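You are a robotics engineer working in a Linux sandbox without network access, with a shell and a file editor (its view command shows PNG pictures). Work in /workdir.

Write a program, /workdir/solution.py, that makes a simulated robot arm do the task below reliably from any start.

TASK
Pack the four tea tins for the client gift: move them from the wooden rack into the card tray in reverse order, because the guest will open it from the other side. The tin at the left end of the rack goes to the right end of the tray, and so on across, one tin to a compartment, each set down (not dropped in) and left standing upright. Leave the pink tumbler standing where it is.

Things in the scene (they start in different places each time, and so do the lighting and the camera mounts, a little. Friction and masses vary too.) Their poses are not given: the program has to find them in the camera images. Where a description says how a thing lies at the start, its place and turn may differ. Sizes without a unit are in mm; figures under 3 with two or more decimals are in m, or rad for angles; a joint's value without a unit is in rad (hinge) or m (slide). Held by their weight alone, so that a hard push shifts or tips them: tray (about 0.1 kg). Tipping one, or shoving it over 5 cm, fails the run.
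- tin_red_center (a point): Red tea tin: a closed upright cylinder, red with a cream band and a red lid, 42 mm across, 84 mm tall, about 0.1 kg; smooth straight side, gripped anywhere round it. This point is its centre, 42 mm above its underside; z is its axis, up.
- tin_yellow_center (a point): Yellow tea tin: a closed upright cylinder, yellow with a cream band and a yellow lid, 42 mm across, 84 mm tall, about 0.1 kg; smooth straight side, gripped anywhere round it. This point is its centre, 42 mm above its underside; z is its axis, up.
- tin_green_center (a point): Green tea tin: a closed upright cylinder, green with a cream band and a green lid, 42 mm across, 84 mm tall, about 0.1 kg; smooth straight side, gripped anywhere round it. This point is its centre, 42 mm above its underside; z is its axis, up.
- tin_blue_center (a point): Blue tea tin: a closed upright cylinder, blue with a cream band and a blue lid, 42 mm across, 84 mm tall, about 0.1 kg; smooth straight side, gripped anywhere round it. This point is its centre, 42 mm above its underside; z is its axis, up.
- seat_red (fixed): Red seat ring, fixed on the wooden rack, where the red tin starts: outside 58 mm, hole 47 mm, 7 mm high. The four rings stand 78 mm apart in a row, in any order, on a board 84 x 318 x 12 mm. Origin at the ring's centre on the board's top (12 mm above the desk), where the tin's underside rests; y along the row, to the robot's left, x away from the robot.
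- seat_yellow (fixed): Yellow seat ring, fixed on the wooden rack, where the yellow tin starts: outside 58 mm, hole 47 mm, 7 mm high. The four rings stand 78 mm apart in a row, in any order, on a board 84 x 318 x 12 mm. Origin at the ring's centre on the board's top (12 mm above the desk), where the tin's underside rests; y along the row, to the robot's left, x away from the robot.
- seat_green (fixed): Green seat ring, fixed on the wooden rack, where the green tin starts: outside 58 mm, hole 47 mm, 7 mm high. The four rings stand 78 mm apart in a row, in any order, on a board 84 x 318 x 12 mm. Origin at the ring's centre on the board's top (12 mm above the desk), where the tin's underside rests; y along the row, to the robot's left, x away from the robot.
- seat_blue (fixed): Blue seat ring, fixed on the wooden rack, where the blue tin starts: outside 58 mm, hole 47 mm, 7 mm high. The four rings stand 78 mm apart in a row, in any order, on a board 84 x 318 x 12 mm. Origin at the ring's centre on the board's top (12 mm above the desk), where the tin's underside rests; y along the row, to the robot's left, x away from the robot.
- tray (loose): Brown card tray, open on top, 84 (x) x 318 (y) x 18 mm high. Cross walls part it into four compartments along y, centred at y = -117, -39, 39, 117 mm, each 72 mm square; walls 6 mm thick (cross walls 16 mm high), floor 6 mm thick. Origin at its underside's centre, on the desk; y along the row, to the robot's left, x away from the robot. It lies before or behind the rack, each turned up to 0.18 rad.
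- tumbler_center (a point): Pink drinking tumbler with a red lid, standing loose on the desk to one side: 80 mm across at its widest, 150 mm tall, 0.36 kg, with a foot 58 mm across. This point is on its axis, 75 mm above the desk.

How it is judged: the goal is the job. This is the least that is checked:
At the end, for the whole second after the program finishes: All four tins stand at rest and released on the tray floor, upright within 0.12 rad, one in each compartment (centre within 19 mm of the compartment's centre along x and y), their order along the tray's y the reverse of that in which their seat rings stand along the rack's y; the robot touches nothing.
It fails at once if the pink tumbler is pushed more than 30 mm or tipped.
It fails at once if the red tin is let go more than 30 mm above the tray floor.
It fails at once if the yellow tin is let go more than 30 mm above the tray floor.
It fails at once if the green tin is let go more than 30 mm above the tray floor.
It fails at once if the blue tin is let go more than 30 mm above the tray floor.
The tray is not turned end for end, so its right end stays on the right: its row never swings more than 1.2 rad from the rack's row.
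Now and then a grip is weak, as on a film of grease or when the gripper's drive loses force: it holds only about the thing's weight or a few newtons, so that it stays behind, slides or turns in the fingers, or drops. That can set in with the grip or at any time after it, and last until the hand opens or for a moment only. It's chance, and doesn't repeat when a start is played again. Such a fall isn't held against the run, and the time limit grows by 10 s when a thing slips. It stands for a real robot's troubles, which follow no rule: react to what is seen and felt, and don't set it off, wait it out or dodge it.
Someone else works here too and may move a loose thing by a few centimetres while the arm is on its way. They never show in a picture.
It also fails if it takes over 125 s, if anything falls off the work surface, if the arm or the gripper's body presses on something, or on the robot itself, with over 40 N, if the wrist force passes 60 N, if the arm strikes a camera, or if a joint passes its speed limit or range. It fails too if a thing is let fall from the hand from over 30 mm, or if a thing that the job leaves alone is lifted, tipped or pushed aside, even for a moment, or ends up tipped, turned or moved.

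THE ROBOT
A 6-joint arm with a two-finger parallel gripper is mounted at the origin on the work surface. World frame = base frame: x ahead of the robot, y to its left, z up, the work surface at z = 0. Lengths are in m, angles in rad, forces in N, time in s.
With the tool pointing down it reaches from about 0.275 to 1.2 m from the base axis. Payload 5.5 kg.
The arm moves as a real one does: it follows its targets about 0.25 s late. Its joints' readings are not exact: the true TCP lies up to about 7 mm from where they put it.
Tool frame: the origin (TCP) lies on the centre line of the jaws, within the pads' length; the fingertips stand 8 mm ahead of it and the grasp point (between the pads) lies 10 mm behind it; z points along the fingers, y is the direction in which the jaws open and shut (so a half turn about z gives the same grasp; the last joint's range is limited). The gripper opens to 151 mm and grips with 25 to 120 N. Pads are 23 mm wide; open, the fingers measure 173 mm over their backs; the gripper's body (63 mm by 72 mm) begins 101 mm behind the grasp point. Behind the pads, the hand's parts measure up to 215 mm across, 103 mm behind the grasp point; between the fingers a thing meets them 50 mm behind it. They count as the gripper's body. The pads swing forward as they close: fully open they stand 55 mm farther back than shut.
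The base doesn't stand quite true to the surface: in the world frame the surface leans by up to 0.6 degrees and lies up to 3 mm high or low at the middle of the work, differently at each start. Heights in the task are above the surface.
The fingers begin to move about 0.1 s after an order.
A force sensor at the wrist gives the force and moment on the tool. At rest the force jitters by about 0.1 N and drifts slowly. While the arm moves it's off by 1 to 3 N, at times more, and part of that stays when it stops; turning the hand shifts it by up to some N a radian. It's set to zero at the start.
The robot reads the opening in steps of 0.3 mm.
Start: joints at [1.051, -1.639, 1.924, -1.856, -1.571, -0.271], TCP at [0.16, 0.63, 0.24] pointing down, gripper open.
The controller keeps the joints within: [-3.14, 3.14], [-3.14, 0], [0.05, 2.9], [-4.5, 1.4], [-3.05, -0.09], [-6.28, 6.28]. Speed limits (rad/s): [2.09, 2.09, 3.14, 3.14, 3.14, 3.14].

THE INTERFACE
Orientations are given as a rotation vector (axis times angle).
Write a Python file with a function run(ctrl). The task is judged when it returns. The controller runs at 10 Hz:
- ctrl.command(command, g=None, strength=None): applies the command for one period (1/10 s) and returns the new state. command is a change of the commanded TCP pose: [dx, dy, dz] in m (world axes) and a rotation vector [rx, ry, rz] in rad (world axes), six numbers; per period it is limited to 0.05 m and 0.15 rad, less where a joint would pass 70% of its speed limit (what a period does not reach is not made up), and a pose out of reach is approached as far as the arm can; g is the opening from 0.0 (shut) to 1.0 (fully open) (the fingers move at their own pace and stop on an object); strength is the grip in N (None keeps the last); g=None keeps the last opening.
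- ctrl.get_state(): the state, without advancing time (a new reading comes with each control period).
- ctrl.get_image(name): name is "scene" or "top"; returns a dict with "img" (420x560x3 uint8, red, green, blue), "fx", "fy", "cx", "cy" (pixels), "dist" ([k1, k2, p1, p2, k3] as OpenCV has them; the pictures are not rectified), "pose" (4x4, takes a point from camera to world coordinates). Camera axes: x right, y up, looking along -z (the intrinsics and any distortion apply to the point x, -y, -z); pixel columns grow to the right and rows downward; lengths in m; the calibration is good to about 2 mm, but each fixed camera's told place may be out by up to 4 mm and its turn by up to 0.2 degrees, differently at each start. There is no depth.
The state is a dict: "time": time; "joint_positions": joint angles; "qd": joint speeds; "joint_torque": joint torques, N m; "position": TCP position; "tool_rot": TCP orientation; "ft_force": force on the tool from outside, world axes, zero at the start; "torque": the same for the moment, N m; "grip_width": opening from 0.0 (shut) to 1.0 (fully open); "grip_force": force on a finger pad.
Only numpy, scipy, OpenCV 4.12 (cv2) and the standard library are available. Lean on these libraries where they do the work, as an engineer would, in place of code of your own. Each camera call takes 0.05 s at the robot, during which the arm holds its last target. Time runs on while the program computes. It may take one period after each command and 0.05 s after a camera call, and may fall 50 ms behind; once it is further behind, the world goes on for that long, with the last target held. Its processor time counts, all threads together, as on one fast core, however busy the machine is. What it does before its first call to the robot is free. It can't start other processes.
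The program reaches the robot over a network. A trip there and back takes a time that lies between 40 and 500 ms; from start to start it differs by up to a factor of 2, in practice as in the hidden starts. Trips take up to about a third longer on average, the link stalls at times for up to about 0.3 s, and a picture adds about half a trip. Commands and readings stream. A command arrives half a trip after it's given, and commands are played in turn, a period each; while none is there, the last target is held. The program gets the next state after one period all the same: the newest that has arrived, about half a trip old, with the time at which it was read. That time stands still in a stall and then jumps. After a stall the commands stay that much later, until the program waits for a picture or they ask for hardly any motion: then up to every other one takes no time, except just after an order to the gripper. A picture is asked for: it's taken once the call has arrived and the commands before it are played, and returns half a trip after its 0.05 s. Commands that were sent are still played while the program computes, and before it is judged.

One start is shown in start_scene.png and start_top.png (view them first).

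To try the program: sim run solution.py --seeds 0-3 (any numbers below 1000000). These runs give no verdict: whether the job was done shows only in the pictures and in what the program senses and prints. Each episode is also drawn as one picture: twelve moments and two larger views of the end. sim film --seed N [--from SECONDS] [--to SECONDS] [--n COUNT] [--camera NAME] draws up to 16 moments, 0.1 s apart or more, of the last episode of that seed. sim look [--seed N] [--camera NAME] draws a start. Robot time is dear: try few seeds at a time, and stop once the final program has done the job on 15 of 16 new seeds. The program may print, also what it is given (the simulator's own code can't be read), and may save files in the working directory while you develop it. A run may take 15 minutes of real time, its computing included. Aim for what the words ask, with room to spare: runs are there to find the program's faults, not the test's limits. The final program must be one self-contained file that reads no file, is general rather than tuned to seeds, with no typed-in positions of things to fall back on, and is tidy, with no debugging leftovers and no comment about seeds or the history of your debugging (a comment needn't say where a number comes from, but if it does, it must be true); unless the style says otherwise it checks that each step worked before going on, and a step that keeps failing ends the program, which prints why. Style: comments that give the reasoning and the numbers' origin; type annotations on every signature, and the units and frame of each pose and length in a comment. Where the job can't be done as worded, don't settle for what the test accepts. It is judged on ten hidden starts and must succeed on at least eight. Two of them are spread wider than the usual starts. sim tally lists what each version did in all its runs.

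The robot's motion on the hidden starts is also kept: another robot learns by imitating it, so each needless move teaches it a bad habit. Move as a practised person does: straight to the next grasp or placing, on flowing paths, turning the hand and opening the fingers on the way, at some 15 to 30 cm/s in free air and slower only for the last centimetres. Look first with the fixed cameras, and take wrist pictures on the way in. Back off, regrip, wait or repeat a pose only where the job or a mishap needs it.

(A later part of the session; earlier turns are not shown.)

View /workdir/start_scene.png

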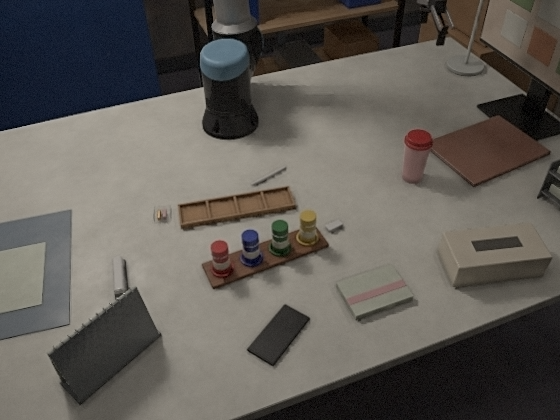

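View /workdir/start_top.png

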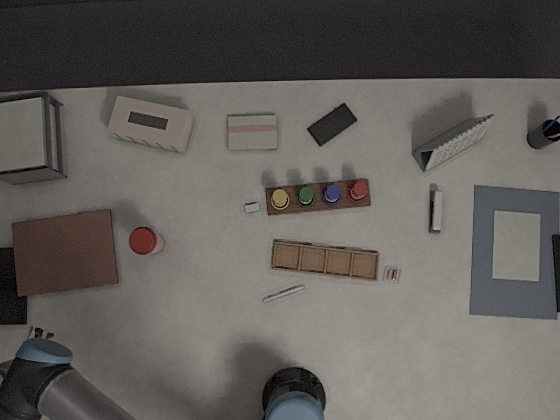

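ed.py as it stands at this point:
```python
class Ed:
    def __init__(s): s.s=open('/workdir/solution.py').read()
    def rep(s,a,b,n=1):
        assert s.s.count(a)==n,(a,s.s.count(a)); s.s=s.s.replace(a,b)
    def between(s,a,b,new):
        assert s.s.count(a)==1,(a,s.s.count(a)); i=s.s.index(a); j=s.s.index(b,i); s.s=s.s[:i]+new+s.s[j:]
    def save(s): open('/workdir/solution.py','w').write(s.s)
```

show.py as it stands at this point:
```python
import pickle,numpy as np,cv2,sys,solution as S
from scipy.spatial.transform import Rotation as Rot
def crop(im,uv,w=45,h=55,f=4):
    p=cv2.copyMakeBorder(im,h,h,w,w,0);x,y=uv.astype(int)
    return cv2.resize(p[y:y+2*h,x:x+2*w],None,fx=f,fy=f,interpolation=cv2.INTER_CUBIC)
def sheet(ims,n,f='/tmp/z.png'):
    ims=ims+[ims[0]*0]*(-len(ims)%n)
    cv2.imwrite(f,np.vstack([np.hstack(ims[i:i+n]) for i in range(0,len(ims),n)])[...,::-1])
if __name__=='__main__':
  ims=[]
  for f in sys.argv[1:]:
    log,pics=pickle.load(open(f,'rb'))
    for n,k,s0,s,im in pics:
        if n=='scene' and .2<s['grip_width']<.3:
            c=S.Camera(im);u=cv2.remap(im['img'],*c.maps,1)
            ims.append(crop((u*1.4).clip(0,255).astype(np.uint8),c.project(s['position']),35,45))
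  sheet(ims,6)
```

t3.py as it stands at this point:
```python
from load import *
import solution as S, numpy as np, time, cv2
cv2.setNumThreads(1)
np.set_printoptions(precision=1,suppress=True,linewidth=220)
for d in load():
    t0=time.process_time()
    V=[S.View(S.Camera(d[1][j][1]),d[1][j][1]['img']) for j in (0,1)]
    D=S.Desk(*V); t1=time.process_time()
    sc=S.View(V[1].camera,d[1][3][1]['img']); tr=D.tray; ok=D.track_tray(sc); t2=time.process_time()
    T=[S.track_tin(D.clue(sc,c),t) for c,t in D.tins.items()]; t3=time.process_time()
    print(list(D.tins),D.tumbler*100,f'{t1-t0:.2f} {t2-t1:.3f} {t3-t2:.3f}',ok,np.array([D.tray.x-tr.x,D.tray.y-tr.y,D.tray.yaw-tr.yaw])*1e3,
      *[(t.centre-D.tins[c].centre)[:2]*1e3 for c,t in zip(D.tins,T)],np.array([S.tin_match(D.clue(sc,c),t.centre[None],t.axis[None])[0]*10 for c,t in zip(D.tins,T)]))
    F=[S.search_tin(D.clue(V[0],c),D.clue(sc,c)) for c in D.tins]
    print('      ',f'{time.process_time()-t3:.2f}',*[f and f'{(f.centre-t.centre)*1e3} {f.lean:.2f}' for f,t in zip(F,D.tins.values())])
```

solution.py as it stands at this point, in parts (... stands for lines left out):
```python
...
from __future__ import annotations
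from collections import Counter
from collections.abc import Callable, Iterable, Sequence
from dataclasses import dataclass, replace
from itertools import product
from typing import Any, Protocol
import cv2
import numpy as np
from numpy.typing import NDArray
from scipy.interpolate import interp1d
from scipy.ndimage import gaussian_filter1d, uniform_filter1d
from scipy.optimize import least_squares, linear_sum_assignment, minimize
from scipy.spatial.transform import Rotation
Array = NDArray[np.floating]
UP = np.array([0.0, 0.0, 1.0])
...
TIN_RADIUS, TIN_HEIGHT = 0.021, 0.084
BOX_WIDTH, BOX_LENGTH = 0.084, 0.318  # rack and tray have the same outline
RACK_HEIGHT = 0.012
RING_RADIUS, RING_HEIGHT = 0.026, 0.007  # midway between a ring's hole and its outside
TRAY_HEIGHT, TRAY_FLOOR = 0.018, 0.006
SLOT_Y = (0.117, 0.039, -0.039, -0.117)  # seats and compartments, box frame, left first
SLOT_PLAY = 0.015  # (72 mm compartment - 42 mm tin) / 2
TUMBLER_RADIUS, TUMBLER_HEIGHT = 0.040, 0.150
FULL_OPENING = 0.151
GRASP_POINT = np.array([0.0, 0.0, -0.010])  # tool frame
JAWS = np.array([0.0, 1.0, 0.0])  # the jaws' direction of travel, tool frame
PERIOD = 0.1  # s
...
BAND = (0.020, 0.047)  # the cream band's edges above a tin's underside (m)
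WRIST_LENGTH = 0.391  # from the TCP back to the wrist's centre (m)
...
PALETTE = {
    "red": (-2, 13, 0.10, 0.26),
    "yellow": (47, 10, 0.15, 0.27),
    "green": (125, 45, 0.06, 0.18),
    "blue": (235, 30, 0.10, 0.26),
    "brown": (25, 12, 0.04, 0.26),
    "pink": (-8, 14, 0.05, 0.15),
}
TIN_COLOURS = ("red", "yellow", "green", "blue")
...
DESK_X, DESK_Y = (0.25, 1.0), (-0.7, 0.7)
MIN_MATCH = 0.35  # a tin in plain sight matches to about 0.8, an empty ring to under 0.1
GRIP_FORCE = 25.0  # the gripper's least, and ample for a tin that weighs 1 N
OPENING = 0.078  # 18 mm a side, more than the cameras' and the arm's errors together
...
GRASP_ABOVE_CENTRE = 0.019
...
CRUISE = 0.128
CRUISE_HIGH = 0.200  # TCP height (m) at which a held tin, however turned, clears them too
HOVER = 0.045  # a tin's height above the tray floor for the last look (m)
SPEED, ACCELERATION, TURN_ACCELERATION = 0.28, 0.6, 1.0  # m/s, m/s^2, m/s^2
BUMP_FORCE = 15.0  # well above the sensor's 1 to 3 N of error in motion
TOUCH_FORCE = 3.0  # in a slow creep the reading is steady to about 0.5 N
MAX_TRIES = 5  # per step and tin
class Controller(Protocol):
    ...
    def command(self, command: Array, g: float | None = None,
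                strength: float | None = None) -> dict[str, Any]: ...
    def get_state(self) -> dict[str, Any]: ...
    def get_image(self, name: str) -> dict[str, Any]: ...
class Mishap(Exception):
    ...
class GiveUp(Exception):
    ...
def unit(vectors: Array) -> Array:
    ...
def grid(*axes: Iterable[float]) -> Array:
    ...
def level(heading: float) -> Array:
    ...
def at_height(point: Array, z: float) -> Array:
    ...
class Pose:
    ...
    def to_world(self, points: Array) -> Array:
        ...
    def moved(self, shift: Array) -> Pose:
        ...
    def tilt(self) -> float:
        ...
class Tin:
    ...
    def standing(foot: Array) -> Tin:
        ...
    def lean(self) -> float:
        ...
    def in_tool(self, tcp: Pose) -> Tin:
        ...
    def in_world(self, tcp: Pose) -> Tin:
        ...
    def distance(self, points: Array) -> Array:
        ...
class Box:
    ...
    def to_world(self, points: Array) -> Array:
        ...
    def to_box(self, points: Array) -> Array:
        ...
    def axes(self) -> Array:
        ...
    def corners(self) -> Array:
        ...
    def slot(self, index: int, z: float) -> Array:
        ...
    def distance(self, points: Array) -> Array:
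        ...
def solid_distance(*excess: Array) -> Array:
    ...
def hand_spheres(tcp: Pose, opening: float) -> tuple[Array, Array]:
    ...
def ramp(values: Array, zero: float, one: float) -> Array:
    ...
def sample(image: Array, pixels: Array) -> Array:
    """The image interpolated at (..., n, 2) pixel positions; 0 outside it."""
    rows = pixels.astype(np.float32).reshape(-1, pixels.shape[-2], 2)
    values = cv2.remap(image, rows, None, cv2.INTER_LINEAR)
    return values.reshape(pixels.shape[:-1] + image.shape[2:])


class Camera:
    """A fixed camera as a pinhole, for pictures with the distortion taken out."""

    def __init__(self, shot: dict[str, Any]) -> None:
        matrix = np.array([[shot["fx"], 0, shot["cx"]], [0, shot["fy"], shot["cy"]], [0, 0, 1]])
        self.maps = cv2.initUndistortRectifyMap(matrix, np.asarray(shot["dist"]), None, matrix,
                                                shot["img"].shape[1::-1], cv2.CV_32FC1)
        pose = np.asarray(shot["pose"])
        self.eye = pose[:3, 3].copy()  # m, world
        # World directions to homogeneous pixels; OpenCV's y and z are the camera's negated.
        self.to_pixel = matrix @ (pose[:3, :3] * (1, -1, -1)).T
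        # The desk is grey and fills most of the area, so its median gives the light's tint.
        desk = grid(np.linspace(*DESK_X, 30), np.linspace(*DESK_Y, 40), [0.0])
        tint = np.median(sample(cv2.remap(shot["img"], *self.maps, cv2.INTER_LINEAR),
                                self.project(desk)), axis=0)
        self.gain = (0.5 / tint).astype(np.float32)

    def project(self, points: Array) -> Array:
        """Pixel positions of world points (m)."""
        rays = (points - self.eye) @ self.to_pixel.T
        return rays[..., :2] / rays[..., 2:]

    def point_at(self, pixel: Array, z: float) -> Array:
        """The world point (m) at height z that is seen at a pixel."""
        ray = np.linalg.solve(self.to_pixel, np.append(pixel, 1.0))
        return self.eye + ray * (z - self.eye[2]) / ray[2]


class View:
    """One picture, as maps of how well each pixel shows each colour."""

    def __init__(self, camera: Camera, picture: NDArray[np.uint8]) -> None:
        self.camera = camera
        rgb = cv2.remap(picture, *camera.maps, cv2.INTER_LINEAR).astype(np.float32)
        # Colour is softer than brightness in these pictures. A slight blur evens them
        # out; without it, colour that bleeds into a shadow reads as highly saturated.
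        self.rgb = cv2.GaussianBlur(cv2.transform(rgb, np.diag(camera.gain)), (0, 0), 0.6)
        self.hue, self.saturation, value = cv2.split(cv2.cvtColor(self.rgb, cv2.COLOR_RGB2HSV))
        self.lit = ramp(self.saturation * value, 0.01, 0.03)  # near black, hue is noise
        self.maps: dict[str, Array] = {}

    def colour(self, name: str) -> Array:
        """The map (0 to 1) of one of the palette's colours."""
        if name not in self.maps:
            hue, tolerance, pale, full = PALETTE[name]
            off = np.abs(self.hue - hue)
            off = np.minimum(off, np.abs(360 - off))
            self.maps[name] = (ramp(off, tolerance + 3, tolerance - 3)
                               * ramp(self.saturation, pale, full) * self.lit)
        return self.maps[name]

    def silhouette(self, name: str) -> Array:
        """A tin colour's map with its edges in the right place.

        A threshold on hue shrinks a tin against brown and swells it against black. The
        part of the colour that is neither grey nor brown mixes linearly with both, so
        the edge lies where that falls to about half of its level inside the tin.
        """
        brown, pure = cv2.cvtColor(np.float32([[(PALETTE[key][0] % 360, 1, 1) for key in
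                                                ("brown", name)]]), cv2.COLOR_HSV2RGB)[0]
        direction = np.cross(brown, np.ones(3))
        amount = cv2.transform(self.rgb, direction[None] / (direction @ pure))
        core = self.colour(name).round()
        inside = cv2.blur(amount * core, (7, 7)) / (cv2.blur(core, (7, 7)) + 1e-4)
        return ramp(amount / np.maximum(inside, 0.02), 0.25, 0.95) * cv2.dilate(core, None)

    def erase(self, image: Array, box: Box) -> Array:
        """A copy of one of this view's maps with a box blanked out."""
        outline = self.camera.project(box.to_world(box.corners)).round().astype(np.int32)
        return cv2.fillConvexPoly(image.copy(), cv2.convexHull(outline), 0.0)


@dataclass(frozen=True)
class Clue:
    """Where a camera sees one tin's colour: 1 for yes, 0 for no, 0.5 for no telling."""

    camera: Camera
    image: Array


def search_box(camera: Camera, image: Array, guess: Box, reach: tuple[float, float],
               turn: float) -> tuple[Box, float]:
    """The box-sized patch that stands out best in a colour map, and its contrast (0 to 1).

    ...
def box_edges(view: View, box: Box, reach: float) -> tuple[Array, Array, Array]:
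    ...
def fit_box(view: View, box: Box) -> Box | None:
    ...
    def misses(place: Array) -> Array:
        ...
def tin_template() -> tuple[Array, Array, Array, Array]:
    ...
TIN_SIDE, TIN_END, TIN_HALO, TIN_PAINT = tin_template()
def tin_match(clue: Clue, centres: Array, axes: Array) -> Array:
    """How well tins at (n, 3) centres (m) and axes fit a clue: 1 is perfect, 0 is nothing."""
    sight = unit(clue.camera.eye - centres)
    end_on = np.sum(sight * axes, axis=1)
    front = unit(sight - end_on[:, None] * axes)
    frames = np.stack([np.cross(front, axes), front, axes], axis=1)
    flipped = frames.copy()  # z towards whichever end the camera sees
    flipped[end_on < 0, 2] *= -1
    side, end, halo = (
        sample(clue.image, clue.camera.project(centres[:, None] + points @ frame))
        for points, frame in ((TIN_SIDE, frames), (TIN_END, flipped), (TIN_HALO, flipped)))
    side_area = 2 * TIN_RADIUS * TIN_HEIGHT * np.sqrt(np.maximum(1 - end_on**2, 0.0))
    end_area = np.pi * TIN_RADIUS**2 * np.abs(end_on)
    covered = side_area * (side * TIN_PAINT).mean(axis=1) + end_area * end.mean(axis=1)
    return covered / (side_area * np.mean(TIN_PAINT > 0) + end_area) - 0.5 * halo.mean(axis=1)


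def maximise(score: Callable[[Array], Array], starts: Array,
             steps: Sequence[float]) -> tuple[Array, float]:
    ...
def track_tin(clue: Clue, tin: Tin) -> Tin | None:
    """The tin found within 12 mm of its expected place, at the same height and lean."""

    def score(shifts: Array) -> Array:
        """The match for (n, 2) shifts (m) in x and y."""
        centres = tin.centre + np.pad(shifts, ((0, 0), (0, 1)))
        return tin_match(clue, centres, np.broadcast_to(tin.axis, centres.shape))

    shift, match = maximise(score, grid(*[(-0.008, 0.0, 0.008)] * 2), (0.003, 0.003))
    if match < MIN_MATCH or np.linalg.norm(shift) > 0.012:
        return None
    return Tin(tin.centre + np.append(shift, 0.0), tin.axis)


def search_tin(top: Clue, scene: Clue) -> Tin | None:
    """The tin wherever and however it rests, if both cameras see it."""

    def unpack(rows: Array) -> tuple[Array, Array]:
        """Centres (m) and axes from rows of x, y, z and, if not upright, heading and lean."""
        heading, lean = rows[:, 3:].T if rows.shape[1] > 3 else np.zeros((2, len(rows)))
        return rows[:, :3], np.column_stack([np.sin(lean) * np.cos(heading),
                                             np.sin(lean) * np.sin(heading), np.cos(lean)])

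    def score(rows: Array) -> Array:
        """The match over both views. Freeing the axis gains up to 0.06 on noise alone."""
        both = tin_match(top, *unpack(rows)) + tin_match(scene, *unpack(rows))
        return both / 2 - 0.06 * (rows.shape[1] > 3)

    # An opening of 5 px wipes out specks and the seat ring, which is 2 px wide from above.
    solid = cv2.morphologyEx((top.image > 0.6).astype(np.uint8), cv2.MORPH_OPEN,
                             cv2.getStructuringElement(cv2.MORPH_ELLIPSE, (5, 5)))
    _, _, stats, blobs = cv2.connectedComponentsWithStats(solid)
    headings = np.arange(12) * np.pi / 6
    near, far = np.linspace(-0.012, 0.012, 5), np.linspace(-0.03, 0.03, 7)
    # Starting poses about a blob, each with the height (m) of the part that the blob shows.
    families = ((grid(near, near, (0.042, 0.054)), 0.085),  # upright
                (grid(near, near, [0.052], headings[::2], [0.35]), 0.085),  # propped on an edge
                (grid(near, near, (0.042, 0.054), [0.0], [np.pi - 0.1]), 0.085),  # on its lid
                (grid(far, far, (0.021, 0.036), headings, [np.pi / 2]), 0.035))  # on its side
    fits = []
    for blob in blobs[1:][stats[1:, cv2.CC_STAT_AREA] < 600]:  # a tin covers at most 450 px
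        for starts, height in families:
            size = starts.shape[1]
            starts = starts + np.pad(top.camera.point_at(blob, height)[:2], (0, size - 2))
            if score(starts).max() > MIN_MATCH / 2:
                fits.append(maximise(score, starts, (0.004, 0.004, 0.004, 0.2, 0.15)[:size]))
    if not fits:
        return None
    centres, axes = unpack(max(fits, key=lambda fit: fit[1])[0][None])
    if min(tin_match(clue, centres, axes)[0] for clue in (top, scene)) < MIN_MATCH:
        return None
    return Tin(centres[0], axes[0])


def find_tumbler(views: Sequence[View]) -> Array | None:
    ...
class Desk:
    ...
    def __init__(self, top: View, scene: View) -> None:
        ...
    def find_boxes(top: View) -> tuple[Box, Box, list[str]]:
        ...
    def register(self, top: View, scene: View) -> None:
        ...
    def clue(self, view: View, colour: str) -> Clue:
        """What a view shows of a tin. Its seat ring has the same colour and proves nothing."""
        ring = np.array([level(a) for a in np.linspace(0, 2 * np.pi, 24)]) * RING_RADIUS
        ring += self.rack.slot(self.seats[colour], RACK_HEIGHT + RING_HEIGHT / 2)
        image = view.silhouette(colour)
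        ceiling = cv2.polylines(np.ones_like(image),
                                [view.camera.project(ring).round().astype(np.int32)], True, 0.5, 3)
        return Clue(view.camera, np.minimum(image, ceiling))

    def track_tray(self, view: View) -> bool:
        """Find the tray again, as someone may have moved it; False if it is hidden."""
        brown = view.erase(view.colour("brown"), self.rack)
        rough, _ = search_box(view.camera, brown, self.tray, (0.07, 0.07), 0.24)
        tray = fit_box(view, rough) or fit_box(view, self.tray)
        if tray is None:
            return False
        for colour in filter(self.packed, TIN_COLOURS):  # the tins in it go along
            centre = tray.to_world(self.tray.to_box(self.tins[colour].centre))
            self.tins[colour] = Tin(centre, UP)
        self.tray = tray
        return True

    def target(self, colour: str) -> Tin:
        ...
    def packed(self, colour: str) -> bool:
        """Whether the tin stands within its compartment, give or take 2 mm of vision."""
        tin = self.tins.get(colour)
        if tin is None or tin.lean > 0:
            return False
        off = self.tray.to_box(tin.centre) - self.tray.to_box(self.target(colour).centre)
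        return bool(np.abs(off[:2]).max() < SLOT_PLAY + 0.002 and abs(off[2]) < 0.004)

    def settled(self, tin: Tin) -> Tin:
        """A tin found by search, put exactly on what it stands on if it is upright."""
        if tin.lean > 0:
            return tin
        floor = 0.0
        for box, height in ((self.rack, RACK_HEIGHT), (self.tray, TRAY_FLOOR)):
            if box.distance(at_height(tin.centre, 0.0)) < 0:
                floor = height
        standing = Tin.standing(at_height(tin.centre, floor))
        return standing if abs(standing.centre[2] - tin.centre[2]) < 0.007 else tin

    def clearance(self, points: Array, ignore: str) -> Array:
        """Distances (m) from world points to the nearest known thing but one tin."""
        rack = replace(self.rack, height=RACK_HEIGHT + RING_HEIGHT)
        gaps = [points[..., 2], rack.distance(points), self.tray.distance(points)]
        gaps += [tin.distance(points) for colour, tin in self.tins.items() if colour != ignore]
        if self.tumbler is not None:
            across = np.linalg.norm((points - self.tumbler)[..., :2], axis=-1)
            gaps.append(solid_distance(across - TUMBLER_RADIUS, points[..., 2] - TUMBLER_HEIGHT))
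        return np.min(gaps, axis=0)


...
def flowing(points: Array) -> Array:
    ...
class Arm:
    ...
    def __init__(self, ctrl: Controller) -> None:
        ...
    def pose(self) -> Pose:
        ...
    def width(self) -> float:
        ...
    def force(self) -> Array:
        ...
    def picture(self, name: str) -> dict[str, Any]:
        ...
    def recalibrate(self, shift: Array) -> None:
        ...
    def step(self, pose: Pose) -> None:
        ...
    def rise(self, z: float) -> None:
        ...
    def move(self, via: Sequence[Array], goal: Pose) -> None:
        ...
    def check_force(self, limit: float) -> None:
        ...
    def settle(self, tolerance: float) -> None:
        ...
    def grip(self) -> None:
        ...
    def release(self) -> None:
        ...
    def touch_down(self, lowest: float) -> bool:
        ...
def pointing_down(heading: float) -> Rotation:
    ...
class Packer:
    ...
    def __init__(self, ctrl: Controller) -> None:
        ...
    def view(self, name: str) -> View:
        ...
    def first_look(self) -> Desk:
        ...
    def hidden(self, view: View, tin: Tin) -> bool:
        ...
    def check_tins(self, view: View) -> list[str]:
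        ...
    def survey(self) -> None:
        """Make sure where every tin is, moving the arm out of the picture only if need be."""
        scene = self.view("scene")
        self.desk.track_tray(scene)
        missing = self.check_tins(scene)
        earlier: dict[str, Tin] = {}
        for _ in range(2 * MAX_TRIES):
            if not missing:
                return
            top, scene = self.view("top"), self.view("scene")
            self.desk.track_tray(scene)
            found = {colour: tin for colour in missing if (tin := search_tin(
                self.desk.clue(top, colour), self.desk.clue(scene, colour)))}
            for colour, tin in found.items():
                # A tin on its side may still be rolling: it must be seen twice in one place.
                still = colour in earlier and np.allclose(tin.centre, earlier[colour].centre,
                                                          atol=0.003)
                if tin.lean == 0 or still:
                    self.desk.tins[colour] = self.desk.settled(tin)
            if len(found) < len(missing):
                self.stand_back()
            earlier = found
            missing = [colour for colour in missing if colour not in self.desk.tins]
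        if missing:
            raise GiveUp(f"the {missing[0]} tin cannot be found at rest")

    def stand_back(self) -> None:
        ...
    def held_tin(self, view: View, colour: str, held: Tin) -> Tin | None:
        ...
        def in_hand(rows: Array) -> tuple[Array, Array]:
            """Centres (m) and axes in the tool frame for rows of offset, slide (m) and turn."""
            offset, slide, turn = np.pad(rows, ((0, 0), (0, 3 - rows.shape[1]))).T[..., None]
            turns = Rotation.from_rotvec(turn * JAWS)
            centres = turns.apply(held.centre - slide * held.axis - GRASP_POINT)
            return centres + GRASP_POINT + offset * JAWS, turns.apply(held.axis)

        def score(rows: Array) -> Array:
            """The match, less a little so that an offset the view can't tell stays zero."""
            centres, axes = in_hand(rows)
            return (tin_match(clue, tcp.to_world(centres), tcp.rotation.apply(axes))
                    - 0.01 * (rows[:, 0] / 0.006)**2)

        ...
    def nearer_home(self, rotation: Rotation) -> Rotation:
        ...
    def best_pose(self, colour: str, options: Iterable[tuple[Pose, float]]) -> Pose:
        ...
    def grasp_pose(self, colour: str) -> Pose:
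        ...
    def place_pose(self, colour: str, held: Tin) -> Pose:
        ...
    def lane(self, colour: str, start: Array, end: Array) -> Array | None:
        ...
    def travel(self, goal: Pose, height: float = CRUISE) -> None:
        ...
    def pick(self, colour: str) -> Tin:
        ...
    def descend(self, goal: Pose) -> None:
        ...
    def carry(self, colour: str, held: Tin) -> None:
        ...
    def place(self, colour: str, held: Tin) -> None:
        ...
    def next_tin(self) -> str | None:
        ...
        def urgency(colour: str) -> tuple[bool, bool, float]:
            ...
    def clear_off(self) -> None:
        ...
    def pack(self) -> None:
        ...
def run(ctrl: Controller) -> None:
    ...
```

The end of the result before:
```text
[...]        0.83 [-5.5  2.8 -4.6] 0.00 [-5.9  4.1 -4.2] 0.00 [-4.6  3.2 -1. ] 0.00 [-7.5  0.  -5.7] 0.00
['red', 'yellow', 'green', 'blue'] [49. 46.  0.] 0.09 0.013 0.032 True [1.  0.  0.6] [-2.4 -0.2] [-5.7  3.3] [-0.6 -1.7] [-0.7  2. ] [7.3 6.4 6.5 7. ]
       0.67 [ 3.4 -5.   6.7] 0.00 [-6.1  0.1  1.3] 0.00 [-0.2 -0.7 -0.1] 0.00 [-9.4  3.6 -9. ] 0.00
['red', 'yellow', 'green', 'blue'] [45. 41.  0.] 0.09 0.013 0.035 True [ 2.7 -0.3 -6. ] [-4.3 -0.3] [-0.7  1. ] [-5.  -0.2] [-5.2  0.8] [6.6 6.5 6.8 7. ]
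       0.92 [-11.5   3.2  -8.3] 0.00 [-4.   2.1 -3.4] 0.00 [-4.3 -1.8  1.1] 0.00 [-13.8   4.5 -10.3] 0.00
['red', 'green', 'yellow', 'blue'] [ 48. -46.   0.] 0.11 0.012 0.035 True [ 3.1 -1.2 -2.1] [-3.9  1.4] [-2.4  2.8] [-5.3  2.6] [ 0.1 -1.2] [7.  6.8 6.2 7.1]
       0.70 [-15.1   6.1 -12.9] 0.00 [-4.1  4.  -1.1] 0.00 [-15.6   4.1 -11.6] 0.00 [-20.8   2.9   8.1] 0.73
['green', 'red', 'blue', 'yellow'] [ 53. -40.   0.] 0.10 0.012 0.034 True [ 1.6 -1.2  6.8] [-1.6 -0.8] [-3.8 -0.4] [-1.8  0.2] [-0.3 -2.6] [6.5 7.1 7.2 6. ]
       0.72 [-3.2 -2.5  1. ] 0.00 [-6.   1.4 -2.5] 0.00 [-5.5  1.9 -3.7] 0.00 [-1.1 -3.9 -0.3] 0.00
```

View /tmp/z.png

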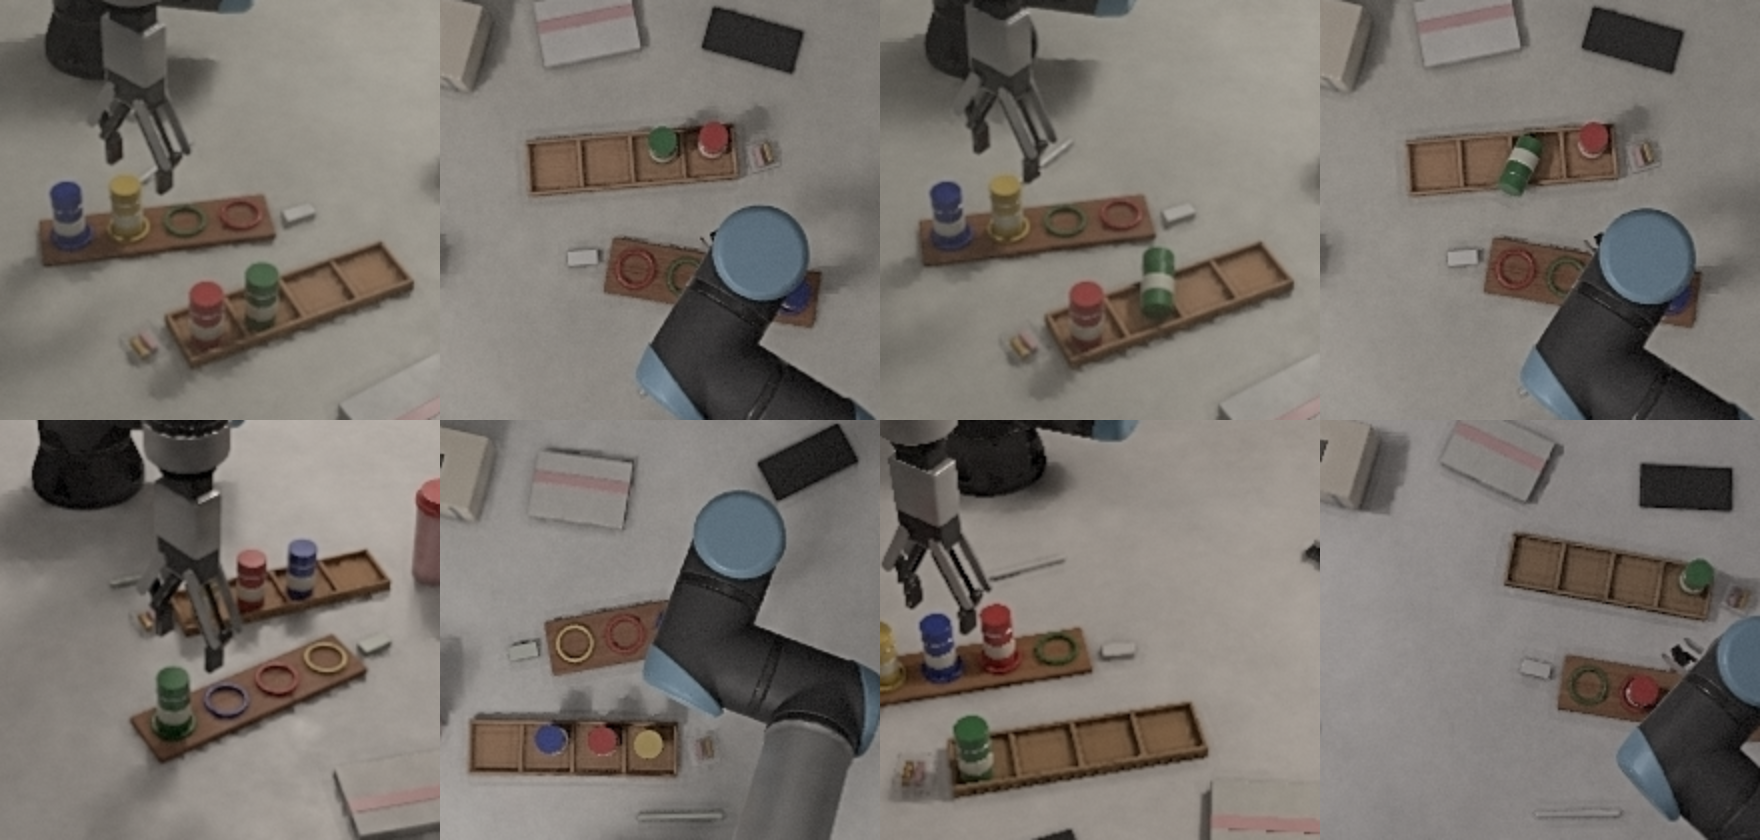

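```bash
cd /workdir; python3 - <<'E'
from ed import Ed
e=Ed()
e.rep('''    """Where a camera sees one tin's colour: 1 for yes, 0 for no, 0.5 for no telling."""

    camera: Camera
    image: Array
''','''    """Where a camera sees one tin's colour (0 to 1), with and without its seat ring."""

    camera: Camera
    image: Array
    ringless: Array
''')
e.rep('''        sample(clue.image, clue.camera.project(centres[:, None] + points @ frame))
        for points, frame in ((TIN_SIDE, frames), (TIN_END, flipped), (TIN_HALO, flipped)))
''','''        sample(image, clue.camera.project(centres[:, None] + points))
        for image, points in ((clue.image, TIN_SIDE @ frames), (clue.image, TIN_END @ flipped),
                              (clue.ringless, TIN_HALO @ flipped)))
''')
e.between('''        """What a view shows of a tin.''','    def track_tray','''        """What a view shows of a tin. Its seat ring has the same colour, so colour seen
        there must not count as spilling over the tin's outline."""
        ring = np.array([level(a) for a in np.linspace(0, 2 * np.pi, 24)]) * RING_RADIUS
        ring += self.rack.slot(self.seats[colour], RACK_HEIGHT + RING_HEIGHT / 2)
        outline = view.camera.project(ring).round().astype(np.int32)
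        image = view.silhouette(colour)
        return Clue(view.camera, image, cv2.polylines(image.copy(), [outline], True, 0.0, 3))

''')
e.rep("within 12 mm of","within 17 mm of")
e.rep("grid(*[(-0.008, 0.0, 0.008)] * 2), (0.003, 0.003))","grid(*[(-0.01, 0.0, 0.01)] * 2), (0.003, 0.003))")
e.rep("np.linalg.norm(shift) > 0.012","np.linalg.norm(shift) > 0.017")
e.between('def search_tin(','    def score(rows','''def search_tin(top: Clue, scene: Clue, floor: Callable[[Array], Array]) -> Tin | None:
    """The tin wherever and however it rests, if both cameras see it.

    `floor` gives the height (m) of what an upright tin would stand on at world points.
    """

    def unpack(rows: Array) -> tuple[Array, Array]:
        """Centres (m) and axes from rows of x, y and, unless upright, z, heading and lean."""
        if rows.shape[1] == 2:
            feet = np.pad(rows, ((0, 0), (0, 1)))
            return feet + UP * (floor(feet)[:, None] + TIN_HEIGHT / 2), np.tile(UP, (len(rows), 1))
        heading, lean = rows[:, 3:].T
        return rows[:, :3], np.column_stack([np.sin(lean) * np.cos(heading),
                                             np.sin(lean) * np.sin(heading), np.cos(lean)])

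''')
e.rep("(rows.shape[1] > 3)\n","(rows.shape[1] > 2)\n")
e.rep("(grid(near, near, (0.042, 0.054)), 0.085)","(grid(near, near), 0.085)")
e.between('    def settled(','    def clearance','''    def floor(self, points: Array) -> Array:
        """The height (m) of the desk, the rack's top or the tray's floor under world points."""
        feet = points * (1, 1, 0)
        return np.select([self.rack.distance(feet) < 0, self.tray.distance(feet) < 0],
                         [RACK_HEIGHT, TRAY_FLOOR], 0.0)

''')
e.rep("self.desk.settled(tin)","tin")
e.rep("self.desk.clue(scene, colour)))}","self.desk.clue(scene, colour), self.desk.floor))}")
e.save()
E
sed -i 's/D.clue(sc,c)) for/D.clue(sc,c),D.floor) for/' t3.py; python3 t3.py
cat > t6.py <<'E'
import pickle,numpy as np,cv2,sys,solution as S
from show import *
np.set_printoptions(precision=2,suppress=True,linewidth=220)
def draw(im,cam,t,f):
    a=t.axis;u=S.unit(np.cross(a,(.3,.5,.8)));w=np.cross(a,u);th=np.linspace(0,6.3,24)[:,None]
    for z,col in((-.042,(255,255,255)),(.042,(0,255,255))):
        cv2.polylines(im,[((cam.project(t.centre+a*z+.021*(u*np.cos(th)+w*np.sin(th)))*f+(f-1)/2)*8).astype(np.int32)],True,col,1,shift=3)
ims=[]
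for f in sys.argv[1:]:
    log,pics=pickle.load(open(f,'rb'))
    V=[S.View(S.Camera(pics[j][4]),pics[j][4]['img']) for j in (0,1)];D=S.Desk(*V)
    for a,b in zip(pics[2:],pics[3:]):
        if a[0]!='top': continue
        W=[S.View(v.camera,p[4]['img']) for v,p in zip(V,(a,b))]; D.track_tray(W[1])
        big=[cv2.resize((w.rgb*300).clip(0,255).astype(np.uint8),None,fx=3,fy=3) for w in W]
        print(f,round(a[3]['time'],1),end=' '); foc=None
        for c in D.tins:
            C=[D.clue(w,c) for w in W]; t=S.search_tin(*C,D.floor)
            print(c,t and f'{t.centre*1e3} {t.lean:.2f} {np.array([S.tin_match(k,t.centre[None],t.axis[None])[0] for k in C])}',end=' | ')
            if t:
                for im,w in zip(big,W): draw(im,w.camera,t,3)
                if foc is None or t.lean>foc.lean: foc=t
        print()
        if foc: ims+=[crop(im,w.camera.project(foc.centre)*3,150,130,1) for im,w in zip(big,W)]
sheet(ims,6)
E
python3 t6.py logs/r46064508.pkl logs/r46151205.pkl logs/r46192190.pkl
```

View /tmp/z.png

```text
['red', 'green', 'yellow', 'blue'] [45. 46.  0.] 0.12 0.013 0.034 True [1.5 0.7 9.1] [-0.6  0.7] [-0.3 -2.2] [-0.1 -1. ] [ 0.3 -3.2] [8.3 7.8 7.2 8.3]
       1.12 [-0.7  0.6  0. ] 0.00 [-1.8 -1.5  0. ] 0.00 [-0.2 -0.1  0. ] 0.00 [-0.1 -1.7  0. ] 0.00
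['yellow', 'red', 'blue', 'green'] [43. 41.  0.] 0.14 0.017 0.040 True [-0.1  0.3  2. ] [ 1.6 -1.3] [ 2.1 -2.6] [ 0.3 -1.8] [ 1.7 -0.6] [6.8 7.5 8.  7.3]
       0.75 [-1.  -3.3  0. ] 0.00 [-0.5 -0.8  0. ] 0.00 [-0.2 -1.3  0. ] 0.00 [0.5 0.8 0. ] 0.00
['green', 'red', 'blue', 'yellow'] [ 51. -45.   0.] 0.11 0.013 0.038 True [-0.  -0.1  9.8] [ 0.6 -0.4] [ 0.3 -0.1] [ 1.6 -0.6] [3.6 0.2] [7.8 8.3 8.5 7. ]
       0.72 [-1.2  0.5  0. ] 0.00 [-0.5  0.7  0. ] 0.00 [0.5 0.1 0. ] 0.00 [-0.9  1.3  0. ] 0.00
['green', 'blue', 'yellow', 'red'] [45. 46.  0.] 0.11 0.014 0.034 True [-0.2 -0.  14.9] [-1.2 -0.2] [-1.2  0.5] [ 0.5 -0.1] [0.9 1.3] [7.4 8.3 6.6 8.3]
       0.86 [-1.5 -0.6  0. ] 0.00 [-1.2  0.2  0. ] 0.00 [-0.3 -0.3  0. ] 0.00 [0.2 1.2 0. ] 0.00
['red', 'blue', 'yellow', 'green'] [55. 41.  0.] 0.12 0.016 0.039 True [ 2.9 -0.2  5.9] [-2.4  1.5] [-1.9  1. ] [-0.7 -0.6] [-2.   1.2] [7.9 8.4 7.  7.9]
       0.99 [-0.7  0.6  0. ] 0.00 [-1.7  0.5  0. ] 0.00 [-1.5 -0.7  0. ] 0.00 [-1.7  0.7  0. ] 0.00
['blue', 'green', 'yellow', 'red'] [51. 43.  0.] 0.12 0.014 0.036 True [ 1.6 -0.2  1.5] [-2.8  1.3] [-0.8  0.3] [0.4 0.1] [-0.9  0.1] [8.3 7.8 6.5 8.3]
       0.76 [-2.6 -0.6  0. ] 0.00 [-2.2  0.2  0. ] 0.00 [-0.7  0.1  0. ] 0.00 [-1.8  0.5  0. ] 0.00
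['yellow', 'blue', 'red', 'green'] [51. 42.  0.] 0.10 0.012 0.030 True [ 2.  -0.   7.4] [-0.4 -0.2] [-0.4 -0.6] [-0.8  0.9] [-1.1 -0.8] [7.8 8.4 8.5 8. ]
       0.82 [-1.3 -0.8  0. ] 0.00 [-1.5 -0.6  0. ] 0.00 [-0.5  0.8  0. ] 0.00 [-1.3 -0.4  0. ] 0.00
['red', 'yellow', 'blue', 'green'] [ 44. -46.   0.] 0.12 0.015 0.034 True [ 1.1 -0.1  3.8] [-2.   1.3] [-0.9 -1.2] [-0.3  0.4] [ 2.9 -0.5] [8.3 7.1 8.  7.3]
       0.77 [-1.2  0.6  0. ] 0.00 [-1.2 -1.   0. ] 0.00 [-0.3  0.2  0. ] 0.00 [-1.3 -0.3  0. ] 0.00
['red', 'yellow', 'green', 'blue'] [46. 47.  0.] 0.12 0.013 0.034 True [ 0.6 -0.8 -1.6] [ 1.1 -0.8] [ 1.1 -1.6] [ 0.4 -0.9] [ 0.6 -0. ] [8.2 7.2 7.7 8.1]
       1.99 [ 0.1 -2.   0. ] 0.00 [ 0.2 -2.   0. ] 0.00 [-1.2 -0.6  0. ] 0.00 [-1.3 -0.1  0. ] 0.00
['red', 'green', 'blue', 'yellow'] [ 47. -48.   0.] 0.10 0.016 0.037 True [ 0.6 -0.1  2.1] [ 0.3 -0.3] [-0.8 -1. ] [-1.9  0.3] [-0.7  0.2] [8.1 7.9 8.1 7.4]
       1.64 [-0.1  0.2  0. ] 0.00 [-0.2 -0.7  0. ] 0.00 [-1.7  0.3  0. ] 0.00 [0.  0.6 0. ] 0.00
['blue', 'yellow', 'red', 'green'] [ 49. -46.   0.] 0.10 0.012 0.033 True [ 1.4 -0.5  8.1] [-4.2  1.5] [-1.4  0. ] [-0.9  0.9] [-0.1 -0.3] [7.2 7.1 8.1 7.5]
       1.10 [-3.5  1.7  0. ] 0.00 [-1.3  0.5  0. ] 0.00 [-0.9  0.7  0. ] 0.00 [-0.4 -0.   0. ] 0.00
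['blue', 'red', 'green', 'yellow'] [ 45. -42.   0.] 0.11 0.015 0.038 True [-0.  -0.3 -0.3] [-1.4 -0.2] [-0.7  1.5] [-1.3 -1.3] [-0.3  0.7] [8.1 8.1 7.5 7.1]
       1.05 [-1.6 -1.6  0. ] 0.00 [-2.2  1.   0. ] 0.00 [-1.7 -1.   0. ] 0.00 [-1.6  0.6  0. ] 0.00
['red', 'yellow', 'green', 'blue'] [49. 46.  0.] 0.10 0.012 0.030 True [1.  0.  0.6] [-1.   0.2] [-1.   0.6] [ 0.4 -1.5] [0.1 1.6] [8.5 7.1 7.6 8.3]
       0.71 [-0.5  0.2  0. ] 0.00 [-1.7  0.1  0. ] 0.00 [ 0.2 -0.9  0. ] 0.00 [-0.7  1.4  0. ] 0.00
['red', 'yellow', 'green', 'blue'] [45. 41.  0.] 0.12 0.012 0.036 True [ 2.7 -0.3 -6. ] [-1.7 -1.4] [-0.5 -0.1] [-1.2 -1.4] [-3.1  0.3] [8.1 7.6 7.9 8.2]
       1.17 [-1.3 -1.5  0. ] 0.00 [-2.2 -0.1  0. ] 0.00 [-2.3 -0.9  0. ] 0.00 [-2.1  0.   0. ] 0.00
['red', 'green', 'yellow', 'blue'] [ 48. -46.   0.] 0.11 0.014 0.036 True [ 3.1 -1.2 -2.1] [-1.   0.1] [-0.   0.7] [0.4 1.9] [-0.5 -0.8] [8.4 7.8 7.5 8.5]
       0.66 [-0.4 -0.3  0. ] 0.00 [-2.5  0.8  0. ] 0.00 [-1.6  1.8  0. ] 0.00 [-0.3 -0.7  0. ] 0.00
['green', 'red', 'blue', 'yellow'] [ 53. -40.   0.] 0.10 0.014 0.036 True [ 1.6 -1.2  6.8] [-1.6 -1. ] [-1.7 -0.5] [-0.9 -0.3] [ 1.6 -0.9] [7.5 8.3 8.4 7.1]
       0.71 [-1.6 -1.9  0. ] 0.00 [-0.9 -1.8  0. ] 0.00 [-1.  -0.7  0. ] 0.00 [ 0.3 -1.9  0. ] 0.00
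logs/r46064508.pkl 20.6 red [666.19 -48.07  48.  ] 0.00 [0.76 0.72] | green [660.33  25.77  48.  ] 0.00 [0.76 0.67] | yellow None | blue None | 
logs/r46064508.pkl 21.1 red [666.5  -47.92  48.  ] 0.00 [0.77 0.72] | green [660.37  25.92  48.  ] 0.00 [0.76 0.66] | yellow None | blue None | 
logs/r46064508.pkl 34.7 red [665.07 -48.37  48.  ] 0.00 [0.76 0.73] | green [616.    68.42  21.93] 3.03 [0.82 0.73] | yellow None | blue None | 
logs/r46064508.pkl 35.3 red [665.59 -48.46  48.  ] 0.00 [0.76 0.68] | green [615.45  69.09  21.47] 3.06 [0.79 0.74] | yellow None | blue None | 
logs/r46151205.pkl 30.9 yellow None | red [404.37 126.66  48.  ] 0.00 [0.79 0.7 ] | blue [406.97 207.34  46.18] 0.14 [0.89 0.67] | green None | 
logs/r46192190.pkl 14.9 green [ 652.56 -198.81   48.  ] 0.00 [0.75 0.65] | red [ 477.19 -116.87   54.  ] 0.00 [0.89 0.82] | blue None | yellow None | 
logs/r46192190.pkl 15.4 green [ 652.49 -198.73   48.  ] 0.00 [0.75 0.65] | red [ 477.45 -116.7    54.  ] 0.00 [0.89 0.82] | blue None | yellow None |
```

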